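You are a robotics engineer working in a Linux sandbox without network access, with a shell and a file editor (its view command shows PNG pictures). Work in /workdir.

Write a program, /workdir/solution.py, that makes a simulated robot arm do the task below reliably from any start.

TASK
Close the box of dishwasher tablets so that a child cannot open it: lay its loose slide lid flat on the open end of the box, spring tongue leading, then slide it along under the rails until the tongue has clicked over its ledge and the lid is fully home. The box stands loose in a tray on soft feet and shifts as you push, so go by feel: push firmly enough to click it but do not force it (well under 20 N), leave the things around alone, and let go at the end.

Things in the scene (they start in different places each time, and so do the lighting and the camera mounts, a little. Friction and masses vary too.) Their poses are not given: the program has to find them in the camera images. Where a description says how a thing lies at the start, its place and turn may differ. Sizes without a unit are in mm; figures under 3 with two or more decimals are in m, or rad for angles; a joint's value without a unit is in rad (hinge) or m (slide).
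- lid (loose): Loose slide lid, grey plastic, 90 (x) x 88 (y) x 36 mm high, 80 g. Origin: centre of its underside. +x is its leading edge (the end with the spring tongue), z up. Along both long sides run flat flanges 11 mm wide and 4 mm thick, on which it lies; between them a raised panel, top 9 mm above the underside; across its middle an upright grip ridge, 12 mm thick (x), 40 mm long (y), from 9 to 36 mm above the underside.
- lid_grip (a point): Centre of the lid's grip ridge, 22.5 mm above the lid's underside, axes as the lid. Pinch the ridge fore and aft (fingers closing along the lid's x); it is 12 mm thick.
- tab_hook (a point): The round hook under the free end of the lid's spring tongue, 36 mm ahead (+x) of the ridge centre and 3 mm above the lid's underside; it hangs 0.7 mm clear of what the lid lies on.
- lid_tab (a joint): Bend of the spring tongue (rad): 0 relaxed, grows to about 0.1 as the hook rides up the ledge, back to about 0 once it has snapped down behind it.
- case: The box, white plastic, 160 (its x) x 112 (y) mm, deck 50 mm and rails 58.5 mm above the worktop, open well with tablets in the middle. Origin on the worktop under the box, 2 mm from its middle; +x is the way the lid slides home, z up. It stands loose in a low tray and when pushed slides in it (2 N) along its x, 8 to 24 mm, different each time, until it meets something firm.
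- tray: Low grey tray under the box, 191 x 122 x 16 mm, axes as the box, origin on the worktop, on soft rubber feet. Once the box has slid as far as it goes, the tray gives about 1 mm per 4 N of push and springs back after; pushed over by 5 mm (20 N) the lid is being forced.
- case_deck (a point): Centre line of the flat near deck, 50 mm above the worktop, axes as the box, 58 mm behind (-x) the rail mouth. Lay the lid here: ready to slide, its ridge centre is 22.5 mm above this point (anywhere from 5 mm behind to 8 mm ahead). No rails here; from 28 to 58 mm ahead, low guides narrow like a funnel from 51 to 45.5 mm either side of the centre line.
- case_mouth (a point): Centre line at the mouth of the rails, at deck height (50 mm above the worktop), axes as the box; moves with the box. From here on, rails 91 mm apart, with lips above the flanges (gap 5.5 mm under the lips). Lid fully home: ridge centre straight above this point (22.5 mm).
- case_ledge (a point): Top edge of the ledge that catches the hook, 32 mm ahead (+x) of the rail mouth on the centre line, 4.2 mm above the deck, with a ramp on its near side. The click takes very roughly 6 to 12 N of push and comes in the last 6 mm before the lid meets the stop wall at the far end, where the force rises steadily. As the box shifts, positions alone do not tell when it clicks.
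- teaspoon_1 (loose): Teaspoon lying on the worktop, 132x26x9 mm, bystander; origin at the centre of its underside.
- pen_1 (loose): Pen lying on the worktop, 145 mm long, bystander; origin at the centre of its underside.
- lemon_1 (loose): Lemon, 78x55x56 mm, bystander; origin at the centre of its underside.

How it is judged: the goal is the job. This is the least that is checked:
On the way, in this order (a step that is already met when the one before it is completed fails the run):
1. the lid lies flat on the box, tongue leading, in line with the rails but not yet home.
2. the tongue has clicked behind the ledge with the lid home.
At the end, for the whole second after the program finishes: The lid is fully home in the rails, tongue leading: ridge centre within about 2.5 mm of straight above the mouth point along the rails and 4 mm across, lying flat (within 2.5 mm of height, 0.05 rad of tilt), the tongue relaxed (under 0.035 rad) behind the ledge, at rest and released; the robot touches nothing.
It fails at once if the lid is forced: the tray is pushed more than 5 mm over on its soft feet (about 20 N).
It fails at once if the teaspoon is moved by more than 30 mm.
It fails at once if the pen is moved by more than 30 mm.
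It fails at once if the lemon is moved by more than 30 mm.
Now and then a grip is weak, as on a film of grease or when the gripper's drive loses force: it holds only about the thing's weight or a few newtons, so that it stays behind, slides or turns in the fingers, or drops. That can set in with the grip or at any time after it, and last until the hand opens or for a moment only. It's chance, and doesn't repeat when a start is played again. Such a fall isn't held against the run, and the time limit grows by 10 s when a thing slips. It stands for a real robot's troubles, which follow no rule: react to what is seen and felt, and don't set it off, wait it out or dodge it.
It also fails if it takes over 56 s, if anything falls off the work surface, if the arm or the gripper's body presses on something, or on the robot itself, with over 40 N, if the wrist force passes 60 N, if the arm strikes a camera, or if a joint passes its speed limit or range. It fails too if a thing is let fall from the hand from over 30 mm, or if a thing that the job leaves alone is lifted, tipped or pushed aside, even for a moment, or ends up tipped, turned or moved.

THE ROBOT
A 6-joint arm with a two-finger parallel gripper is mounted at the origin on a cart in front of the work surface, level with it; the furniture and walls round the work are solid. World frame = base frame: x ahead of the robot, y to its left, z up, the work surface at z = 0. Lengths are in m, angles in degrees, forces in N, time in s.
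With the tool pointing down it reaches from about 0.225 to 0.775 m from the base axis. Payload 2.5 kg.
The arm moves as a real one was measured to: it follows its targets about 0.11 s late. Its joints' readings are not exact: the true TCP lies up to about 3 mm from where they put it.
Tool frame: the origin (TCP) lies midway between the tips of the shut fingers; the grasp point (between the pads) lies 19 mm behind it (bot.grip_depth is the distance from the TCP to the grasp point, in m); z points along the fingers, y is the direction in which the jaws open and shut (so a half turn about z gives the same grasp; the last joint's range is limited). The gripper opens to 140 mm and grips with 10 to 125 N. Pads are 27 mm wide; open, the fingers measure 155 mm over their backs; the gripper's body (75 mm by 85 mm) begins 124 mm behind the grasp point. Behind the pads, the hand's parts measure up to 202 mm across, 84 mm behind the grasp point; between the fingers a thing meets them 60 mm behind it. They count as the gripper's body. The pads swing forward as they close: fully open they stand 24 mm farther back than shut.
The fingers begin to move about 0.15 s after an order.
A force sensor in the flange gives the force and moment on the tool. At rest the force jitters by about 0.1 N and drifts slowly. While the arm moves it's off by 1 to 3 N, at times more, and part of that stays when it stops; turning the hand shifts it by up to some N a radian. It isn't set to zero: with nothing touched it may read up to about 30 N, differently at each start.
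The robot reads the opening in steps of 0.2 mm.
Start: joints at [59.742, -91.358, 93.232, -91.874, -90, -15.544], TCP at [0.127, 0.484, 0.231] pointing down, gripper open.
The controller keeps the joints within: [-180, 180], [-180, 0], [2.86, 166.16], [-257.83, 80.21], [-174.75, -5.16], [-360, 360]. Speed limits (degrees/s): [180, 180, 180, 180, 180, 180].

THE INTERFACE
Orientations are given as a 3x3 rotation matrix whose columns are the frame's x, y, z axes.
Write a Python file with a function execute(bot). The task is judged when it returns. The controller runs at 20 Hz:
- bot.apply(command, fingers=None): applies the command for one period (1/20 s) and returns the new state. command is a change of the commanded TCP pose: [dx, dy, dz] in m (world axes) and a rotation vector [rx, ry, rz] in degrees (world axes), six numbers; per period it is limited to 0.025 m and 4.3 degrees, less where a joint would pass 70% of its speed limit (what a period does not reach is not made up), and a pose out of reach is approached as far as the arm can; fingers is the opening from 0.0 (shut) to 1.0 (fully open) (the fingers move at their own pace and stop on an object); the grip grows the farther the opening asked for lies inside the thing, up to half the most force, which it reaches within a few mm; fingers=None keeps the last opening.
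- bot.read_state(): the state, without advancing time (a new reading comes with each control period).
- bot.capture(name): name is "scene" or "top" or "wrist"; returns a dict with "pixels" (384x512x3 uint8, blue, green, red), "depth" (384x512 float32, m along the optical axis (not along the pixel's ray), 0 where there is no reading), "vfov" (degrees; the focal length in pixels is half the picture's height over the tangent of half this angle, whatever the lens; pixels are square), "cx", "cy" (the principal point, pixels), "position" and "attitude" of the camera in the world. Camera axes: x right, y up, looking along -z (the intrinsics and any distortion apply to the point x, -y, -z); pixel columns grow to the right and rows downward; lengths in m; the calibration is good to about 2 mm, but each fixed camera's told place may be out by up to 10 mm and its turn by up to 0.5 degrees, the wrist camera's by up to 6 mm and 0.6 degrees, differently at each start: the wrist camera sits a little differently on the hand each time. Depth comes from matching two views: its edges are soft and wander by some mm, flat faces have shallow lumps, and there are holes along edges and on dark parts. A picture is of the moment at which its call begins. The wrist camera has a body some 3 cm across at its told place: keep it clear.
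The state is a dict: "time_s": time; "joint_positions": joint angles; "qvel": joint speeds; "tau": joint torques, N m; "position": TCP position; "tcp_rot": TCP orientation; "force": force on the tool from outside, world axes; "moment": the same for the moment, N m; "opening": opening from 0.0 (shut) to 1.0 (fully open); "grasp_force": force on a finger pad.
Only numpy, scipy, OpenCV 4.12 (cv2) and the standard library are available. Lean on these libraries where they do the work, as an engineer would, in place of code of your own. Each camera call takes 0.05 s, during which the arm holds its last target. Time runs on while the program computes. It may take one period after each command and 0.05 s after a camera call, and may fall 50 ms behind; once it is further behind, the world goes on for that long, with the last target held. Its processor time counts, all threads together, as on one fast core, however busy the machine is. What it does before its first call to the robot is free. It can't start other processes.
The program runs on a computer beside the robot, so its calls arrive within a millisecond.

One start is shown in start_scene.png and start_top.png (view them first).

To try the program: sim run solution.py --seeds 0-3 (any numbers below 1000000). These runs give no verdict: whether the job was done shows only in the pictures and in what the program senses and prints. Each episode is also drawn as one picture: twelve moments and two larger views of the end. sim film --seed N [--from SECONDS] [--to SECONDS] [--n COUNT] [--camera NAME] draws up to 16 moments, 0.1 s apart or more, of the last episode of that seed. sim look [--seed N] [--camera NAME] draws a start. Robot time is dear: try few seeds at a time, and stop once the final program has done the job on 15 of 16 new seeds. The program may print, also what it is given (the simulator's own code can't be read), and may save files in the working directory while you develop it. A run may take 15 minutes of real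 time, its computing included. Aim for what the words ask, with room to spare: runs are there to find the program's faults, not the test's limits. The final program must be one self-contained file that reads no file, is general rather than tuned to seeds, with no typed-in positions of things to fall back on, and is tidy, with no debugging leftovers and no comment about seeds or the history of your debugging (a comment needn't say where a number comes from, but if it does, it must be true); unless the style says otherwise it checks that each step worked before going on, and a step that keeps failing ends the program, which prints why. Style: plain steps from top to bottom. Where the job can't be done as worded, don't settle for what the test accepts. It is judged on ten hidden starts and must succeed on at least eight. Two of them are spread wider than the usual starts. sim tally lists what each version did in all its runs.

View /workdir/start_scene.png

View /workdir/start_top.png

```bash
cd /workdir; ls -la; sim --help; nproc; python3 -c "import numpy,scipy,cv2;print(numpy.__version__,scipy.__version__,cv2.__version__)"; python3 -c "import matplotlib"
```

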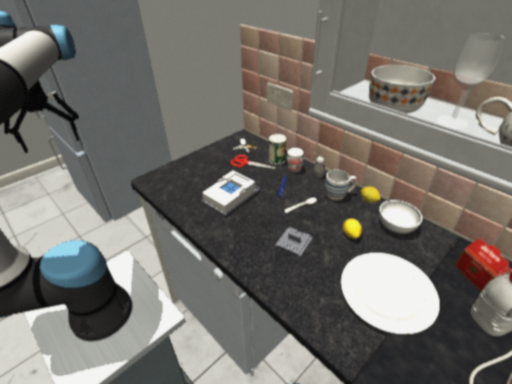

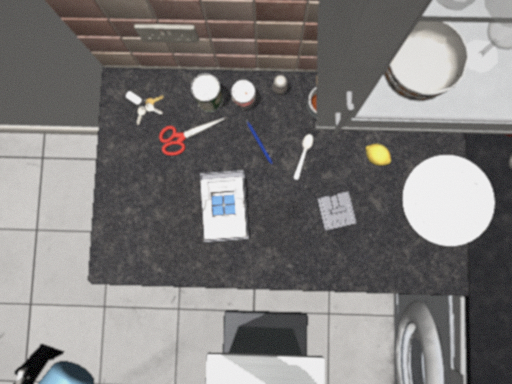

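```text
total 588
drwxr-xr-x  3 agent agent   4096 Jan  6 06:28 .
drwxr-xr-x 23 root  root    4096 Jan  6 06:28 ..
drwxr-xr-x  2 agent agent   4096 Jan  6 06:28 pics
-rw-r--r--  1 agent agent 260118 Jan  1  1970 start_scene.png
-rw-r--r--  1 agent agent 325515 Jan  1  1970 start_top.png
usage: sim [-h] {run,look,film,tally} ...

positional arguments:
  {run,look,film,tally}

options:
  -h, --help            show this help message and exit
4
2.3.5 1.16.1 4.12.0
Traceback (most recent call last):
  File "<string>", line 1, in <module>
    import matplotlib
ModuleNotFoundError: No module named 'matplotlib'
```

```bash
cd /workdir; for c in run look film tally; do sim $c --help; done; ls pics; for s in 0 1 2 3 4 5; do sim look --seed $s --camera top; done; sim look --seed 0 --camera wrist; ls pics
```

```text
usage: sim run [-h] [--seeds SEEDS] [--film] program

positional arguments:
  program

options:
  -h, --help     show this help message and exit
  --seeds SEEDS
  --film
usage: sim look [-h] [--seed SEED] [--camera CAMERA]

options:
  -h, --help       show this help message and exit
  --seed SEED
  --camera CAMERA
usage: sim film [-h] [--seed SEED] [--from START] [--to STOP] [--n N]
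                [--camera CAMERA]

options:
  -h, --help       show this help message and exit
  --seed SEED
  --from START
  --to STOP
  --n N
  --camera CAMERA
usage: sim tally [-h] [program]

positional arguments:
  program

options:
  -h, --help  show this help message and exit
picture: /workdir/pics/look_1.png
picture: /workdir/pics/look_2.png
picture: /workdir/pics/look_3.png
picture: /workdir/pics/look_4.png
picture: /workdir/pics/look_5.png
picture: /workdir/pics/look_6.png
picture: /workdir/pics/look_7.png
look_1.png
look_2.png
look_3.png
look_4.png
look_5.png
look_6.png
look_7.png
```

```bash
cd /workdir; python3 -c "
import cv2,numpy as np
I=[cv2.imread(f'pics/look_{i}.png') for i in range(1,8)]
print([i.shape for i in I])
cv2.imwrite('m.png',np.vstack([np.hstack(I[:3]),np.hstack(I[3:6])]))"
```

View /workdir/m.png

View /workdir/pics/look_7.png

```text
[(384, 512, 3), (384, 512, 3), (384, 512, 3), (384, 512, 3), (384, 512, 3), (384, 512, 3), (384, 512, 3)]
```

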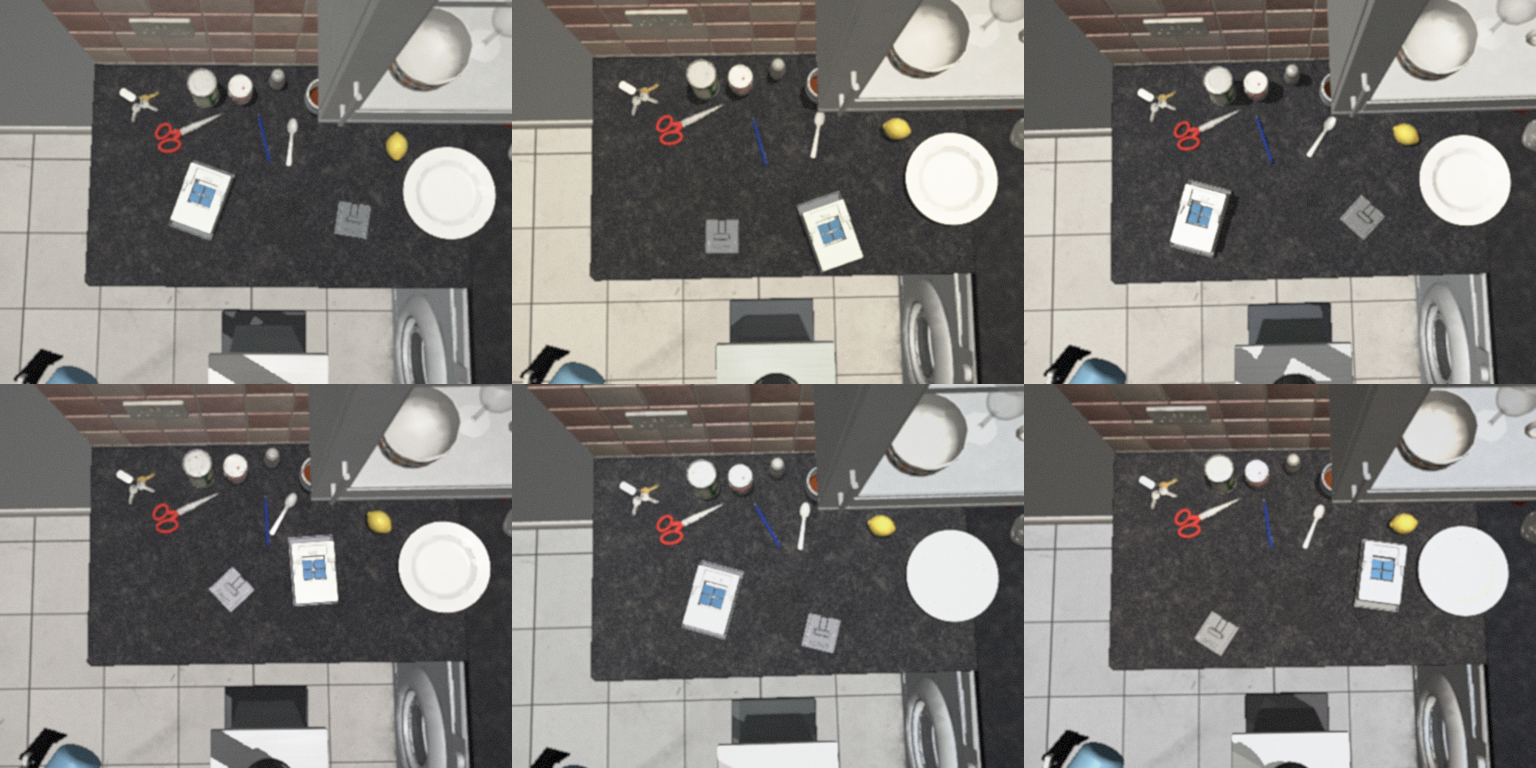

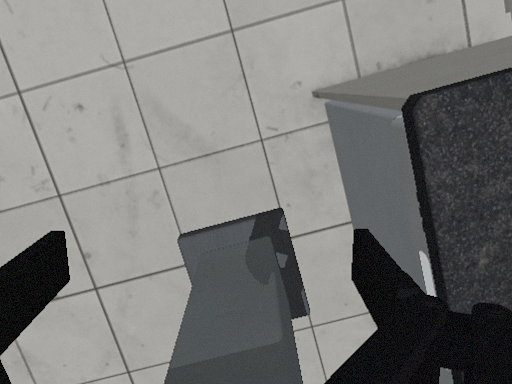

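```bash
cd /workdir; mkdir -p d; cat > p0.py <<'E'
import pickle,numpy as np,time,os
def execute(bot):
    s=bot.read_state(); print(s, bot.grip_depth)
    D={n:bot.capture(n) for n in ("top","scene","wrist")}
    for n,c in D.items(): print(n,{k:v for k,v in c.items() if k not in("pixels","depth")})
    D['s']=s
    pickle.dump(D,open(f'd/start_{time.time_ns()}.pkl','wb'))
E
sim run p0.py --seeds 0; ls d
```

```text
seed 0: ran (1.45 s)
  peaks (forces smoothed over 0.04 s; joint_speed as a share of its limit): {'wrist_N': 0.02, 'joint_speed': 0.0}
  printed:
    {'time_s': 0.0, 'joint_positions': array([ 59.74185093, -91.35812043,  93.23237997, -91.87378245,
           -90.00021046, -15.5454909 ]), 'qvel': array([ 0.02111969, -0.01734084, -0.0682545 ,  0.00639506, -0.03779739,
            0.01149208]), 'tau': array([ 3.25442734e-02, -2.24894112e+01, -2.36963888e+01, -2.67753347e+00,
           -3.96256406e-03,  1.59095563e-02]), 'position': array([0.12699105, 0.48360894, 0.23119296]), 'tcp_rot': array([[ 2.53971634e-01,  9.67211667e-01, -1.02306382e-06],
           [ 9.67211667e-01, -2.53971634e-01, -9.04330080e-06],
           [-9.00661524e-06,  1.30722262e-06, -1.00000000e+00]]), 'force': array([  5.10052412,   9.27740401, -15.50610979]), 'moment': array([ 0.23910593, -0.30390191, -0.1025257 ]), 'grasp_force': 0.0, 'opening': 0.9995571428571428} 0.0188
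    top {'vfov': 42.191442907894476, 'cx': 256.90437474298864, 'cy': 189.13554807775893, 'position': array([0.43891237, 0.03496663, 1.37091892]), 'attitude': array([[-1.88854861e-04,  9.93328326e-01, -1.15320430e-01],
           [-9.99998772e-01, -8.20381414e-06,  1.56698643e-03],
           [ 1.55558594e-03,  1.15320584e-01,  9.93327108e-01]])}
    scene {'vfov': 61.52438581850692, 'cx': 255.50208585204803, 'cy': 190.80826441093666, 'position': array([-0.03046941, -0.62975302,  0.74723922]), 'attitude': array([[ 0.71274519,  0.45068967, -0.53746917],
           [-0.70080173,  0.42531403, -0.57269967],
           [-0.02951665,  0.78484826,  0.61898463]])}
    wrist {'vfov': 48.31404252580752, 'cx': 251.76743496345443, 'cy': 188.07302407832947, 'position': array([0.16988492, 0.55337442, 0.45509311]), 'attitude': array([[ 9.67142560e-01,  2.47212384e-01,  5.93405930e-02],
           [-2.54233901e-01,  9.41001019e-01,  2.23343246e-01],
           [-6.26342416e-04, -2.31091149e-01,  9.72931903e-01]])}
1 run
start_1799216980477993712.pkl
```

```bash
cd /workdir; cat > u.py <<'E'
import pickle,numpy as np,cv2,glob
def cloud(c):
    d=c['depth'];h,w=d.shape;f=h/2/np.tan(np.radians(c['vfov'])/2)
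    u,v=np.meshgrid(np.arange(w),np.arange(h))
    P=np.stack([(u-c['cx'])/f*d,-(v-c['cy'])/f*d,-d],-1)
    P=P@np.array(c['attitude']).T+c['position']; P[d<=0]=np.nan
    return P
def zcol(z,a,b):
    im=cv2.applyColorMap(np.clip((np.nan_to_num(z,nan=a)-a)/(b-a)*255,0,255).astype(np.uint8),cv2.COLORMAP_TURBO); im[np.isnan(z)]=0
    return im
E
python3 -c "
from u import *
D=pickle.load(open(glob.glob('d/start*')[0],'rb'))
o=[]
for n in ('top','scene'):
  c=D[n];P=cloud(c);o.append(np.hstack([c['pixels'],zcol(P[...,2],-.02,.07)]))
cv2.imwrite('m.png',cv2.resize(np.vstack(o),None,fx=1.7,fy=1.7,interpolation=0))
P=cloud(D['top']);print(P[280,100],P[70,100],P[200,450],P[218,352],P[200,202])
"
```

View /workdir/m.png

```text
[0.34992189 0.45810514 0.00199181] [0.93872977 0.47893164 0.00346493] [ 0.56693471 -0.49805445  0.0091306 ] [ 0.51580772 -0.22187376  0.03802982] [0.56477788 0.18111726 0.03237655]
```

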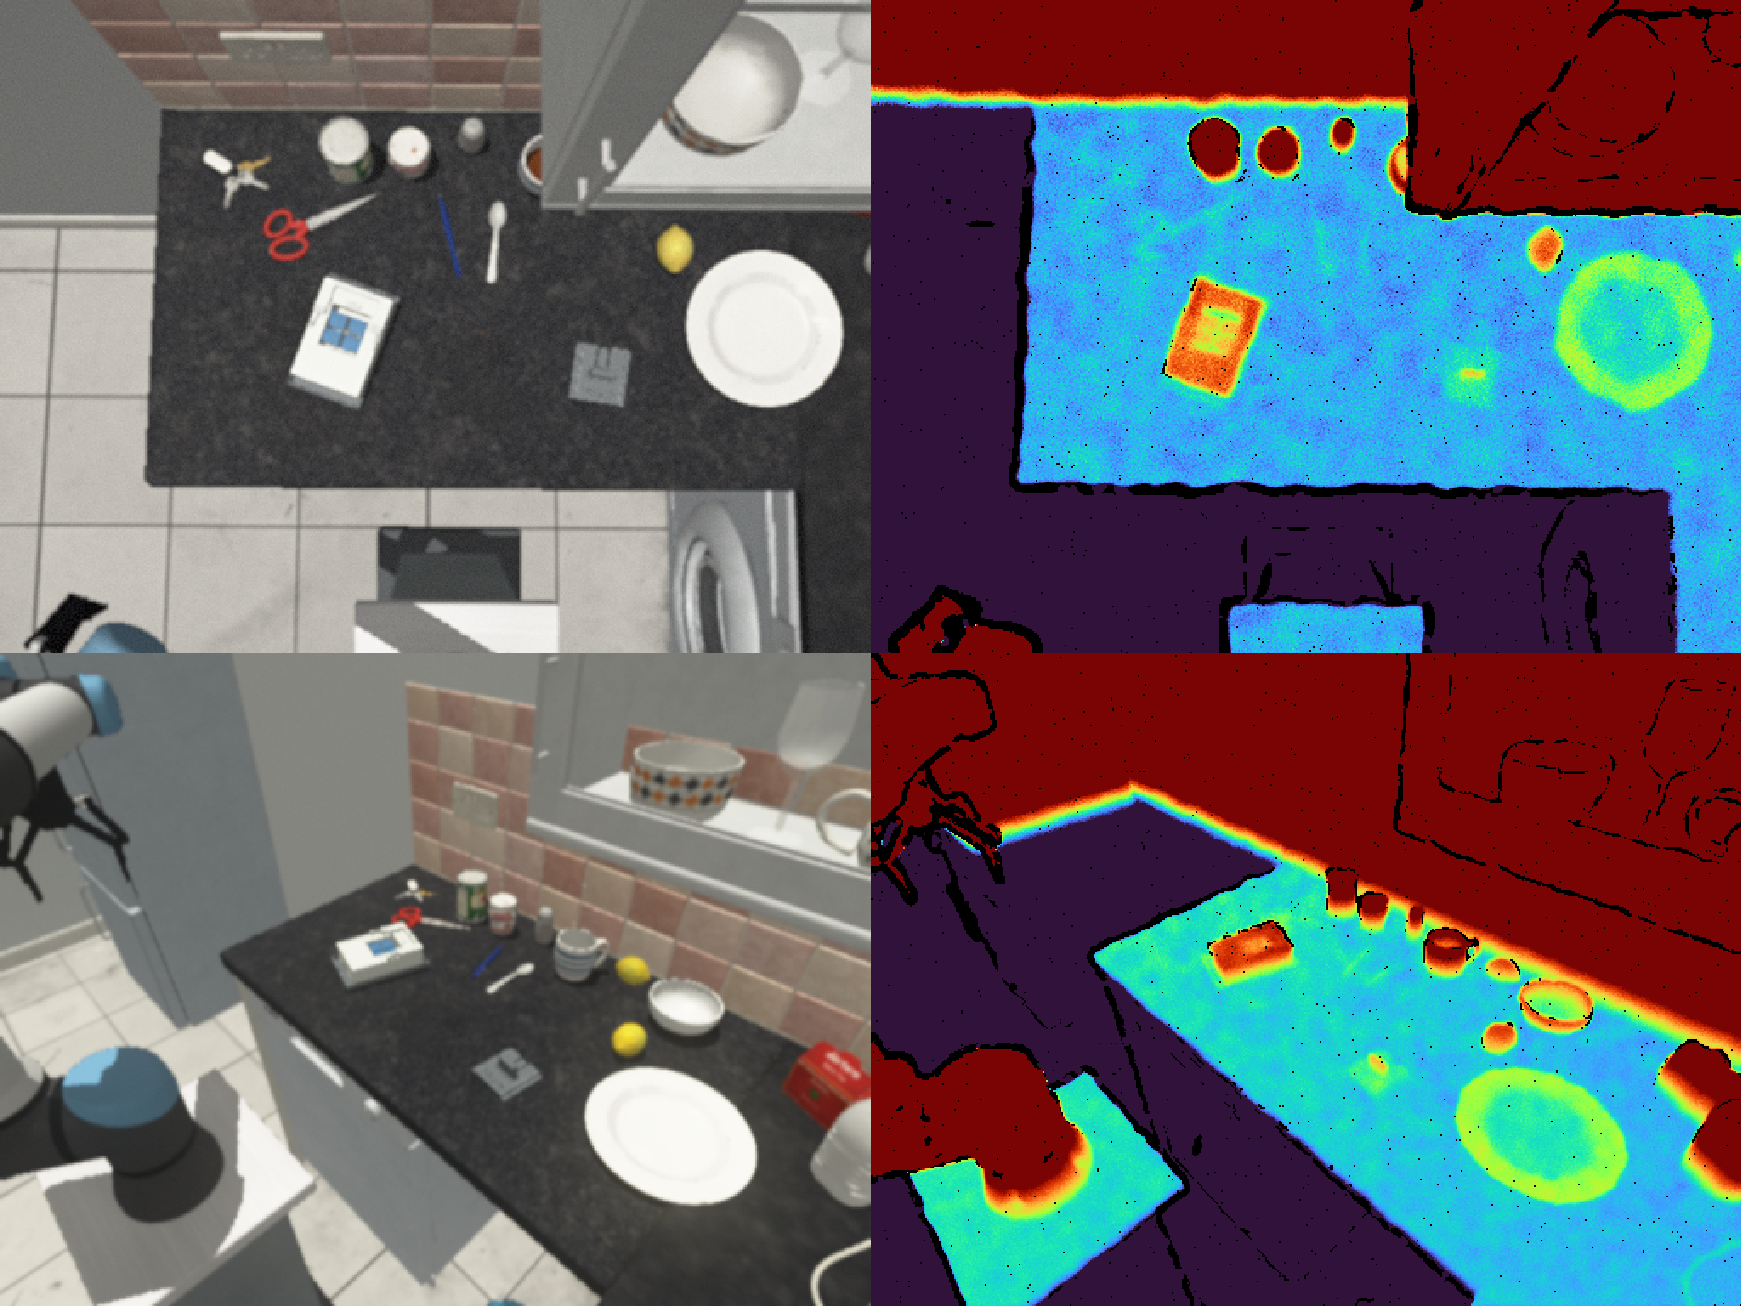

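```bash
cd /workdir; python3 -c "
from u import *
D=pickle.load(open(glob.glob('d/start*')[0],'rb'))
for n in ('top','scene'):
  P=cloud(D[n]).reshape(-1,3);P=P[np.isfinite(P[:,0])]
  for z in np.arange(.2,1.1,.1):
    Q=P[(P[:,2]>z)&(P[:,2]<z+.1)&(P[:,0]>.4)&(abs(P[:,1])<.5)]
    if len(Q): print(n,round(z,1),Q[Q[:,0].argsort()[min(10,len(Q)-1)]].round(3), Q[Q[:,0]<.85][:,1].max(initial=-9))
"
cat > p1.py <<'E'
import pickle,numpy as np,time,cv2
from scipy.spatial.transform import Rotation as Rot
def cloud(c):
    d=c['depth'];h,w=d.shape;f=h/2/np.tan(np.radians(c['vfov'])/2)
    u,v=np.meshgrid(np.arange(w),np.arange(h))
    P=np.stack([(u-c['cx'])/f*d,-(v-c['cy'])/f*d,-d],-1)
    P=P@np.array(c['attitude']).T+c['position']; P[d<=0]=np.nan
    return P
def down(yaw):
    c,s=np.cos(yaw),np.sin(yaw)
    return np.array([[-s,c,0],[c,s,0],[0,0,-1.]])
def execute(bot):
    s=bot.read_state()
    D={'top':bot.capture('top'),'scene':bot.capture('scene')}
    T={'p':s['position'].copy(),'R':s['tcp_rot'].copy()}
    def move(p,R,t,f=None):
        p0,R0=T['p'],T['R']; rv=Rot.from_matrix(R@R0.T).as_rotvec(degrees=True); n=int(t*20); a0=0
        for i in range(1,n+1):
            a=(1-np.cos(np.pi*i/n))/2
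            bot.apply(np.r_[(p-p0)*(a-a0),rv*(a-a0)],f);a0=a
        T['p']=np.array(p);T['R']=R
        for i in range(8): s=bot.apply(np.zeros(6))
        print(s['time_s'],(s['position']-p).round(4),s['force'].round(2))
    def shot(n):
        D[n]=bot.capture('wrist');D[n]['s']=bot.read_state()
    box=np.array([.545,.175,0]);by=np.radians(-19);lid=np.array([.515,-.222,0]);ly=np.radians(-5)
    for n,c,y,z in (('box',box,by,.05),('lid',lid,ly,.01)):
        R=down(y)
        for i,h in enumerate((.12,.05)):
            move(c+[0,0,z+h]-R[:,0]*.02,R,2 if i==0 else .8,1.0);shot(n+str(i))
        move(c+[0,0,.17],R,.8)
    move(lid+[0,0,.06],R,1,.3);shot('lid2')
    move(lid+[0,0,.16],R,1,.0);shot('shut')
    pickle.dump(D,open(f'd/v0.pkl','wb'))
E
sim run p1.py --seeds 0; python3 -c "
from u import *
D=pickle.load(open('d/v0.pkl','rb'))
o=[]
for n in ('box0','box1','lid0','lid1','lid2','shut'):
  c=D[n];P=cloud(c);o.append(np.hstack([c['pixels'],zcol(P[...,2],-.01,.07)]))
cv2.imwrite('m.png',np.hstack([np.vstack(o[:3]),np.vstack(o[3:])]))"
```

View /workdir/m.png

```text
top 0.2 [ 0.887 -0.111  0.24 ] -0.10922631018685236
top 0.3 [ 0.691 -0.405  0.397] -0.09102502365294471
top 0.4 [ 0.673 -0.121  0.477] -0.0888366782502574
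top 0.5 [ 0.663 -0.119  0.508] -0.08829555313799001
top 0.6 [ 0.664 -0.118  0.614] -0.08803007965287912
top 0.7 [ 0.695 -0.142  0.792] -0.08896873107712197
top 0.8 [ 0.695 -0.141  0.806] -0.0906968852845737
scene 0.2 [ 0.855 -0.06   0.275] -0.07194123947437925
scene 0.3 [ 0.685 -0.413  0.378] -0.072641374405646
scene 0.4 [ 0.661 -0.133  0.499] 0.016031104464307555
scene 0.5 [ 0.659 -0.132  0.555] -0.0952688454602637
scene 0.6 [ 0.66  -0.125  0.628] -0.10996013002249405
seed 0: ran (14.1 s)
  peaks (forces smoothed over 0.04 s; joint_speed as a share of its limit): {'wrist_N': 1.04, 'joint_speed': 0.28}
  printed:
    2.5 [-0. -0. -0.] [  4.82   9.75 -15.71]
    3.75 [0. 0. 0.] [  5.01   9.74 -15.83]
    5.0 [-0.  0. -0.] [  5.19   9.45 -15.98]
    7.4 [0. 0. 0.] [  3.21  10.13 -15.57]
    8.65 [-0.  0. -0.] [  3.04   9.27 -15.26]
    9.9 [0. 0. 0.] [  2.89   9.11 -15.76]
    11.3 [ 0. -0.  0.] [  3.12   9.5  -16.05]
    12.75 [ 0.  0. -0.] [  3.39   9.72 -15.85]
seed 0 drawn, picture: /workdir/pics/film_2_0.png
1 run
```

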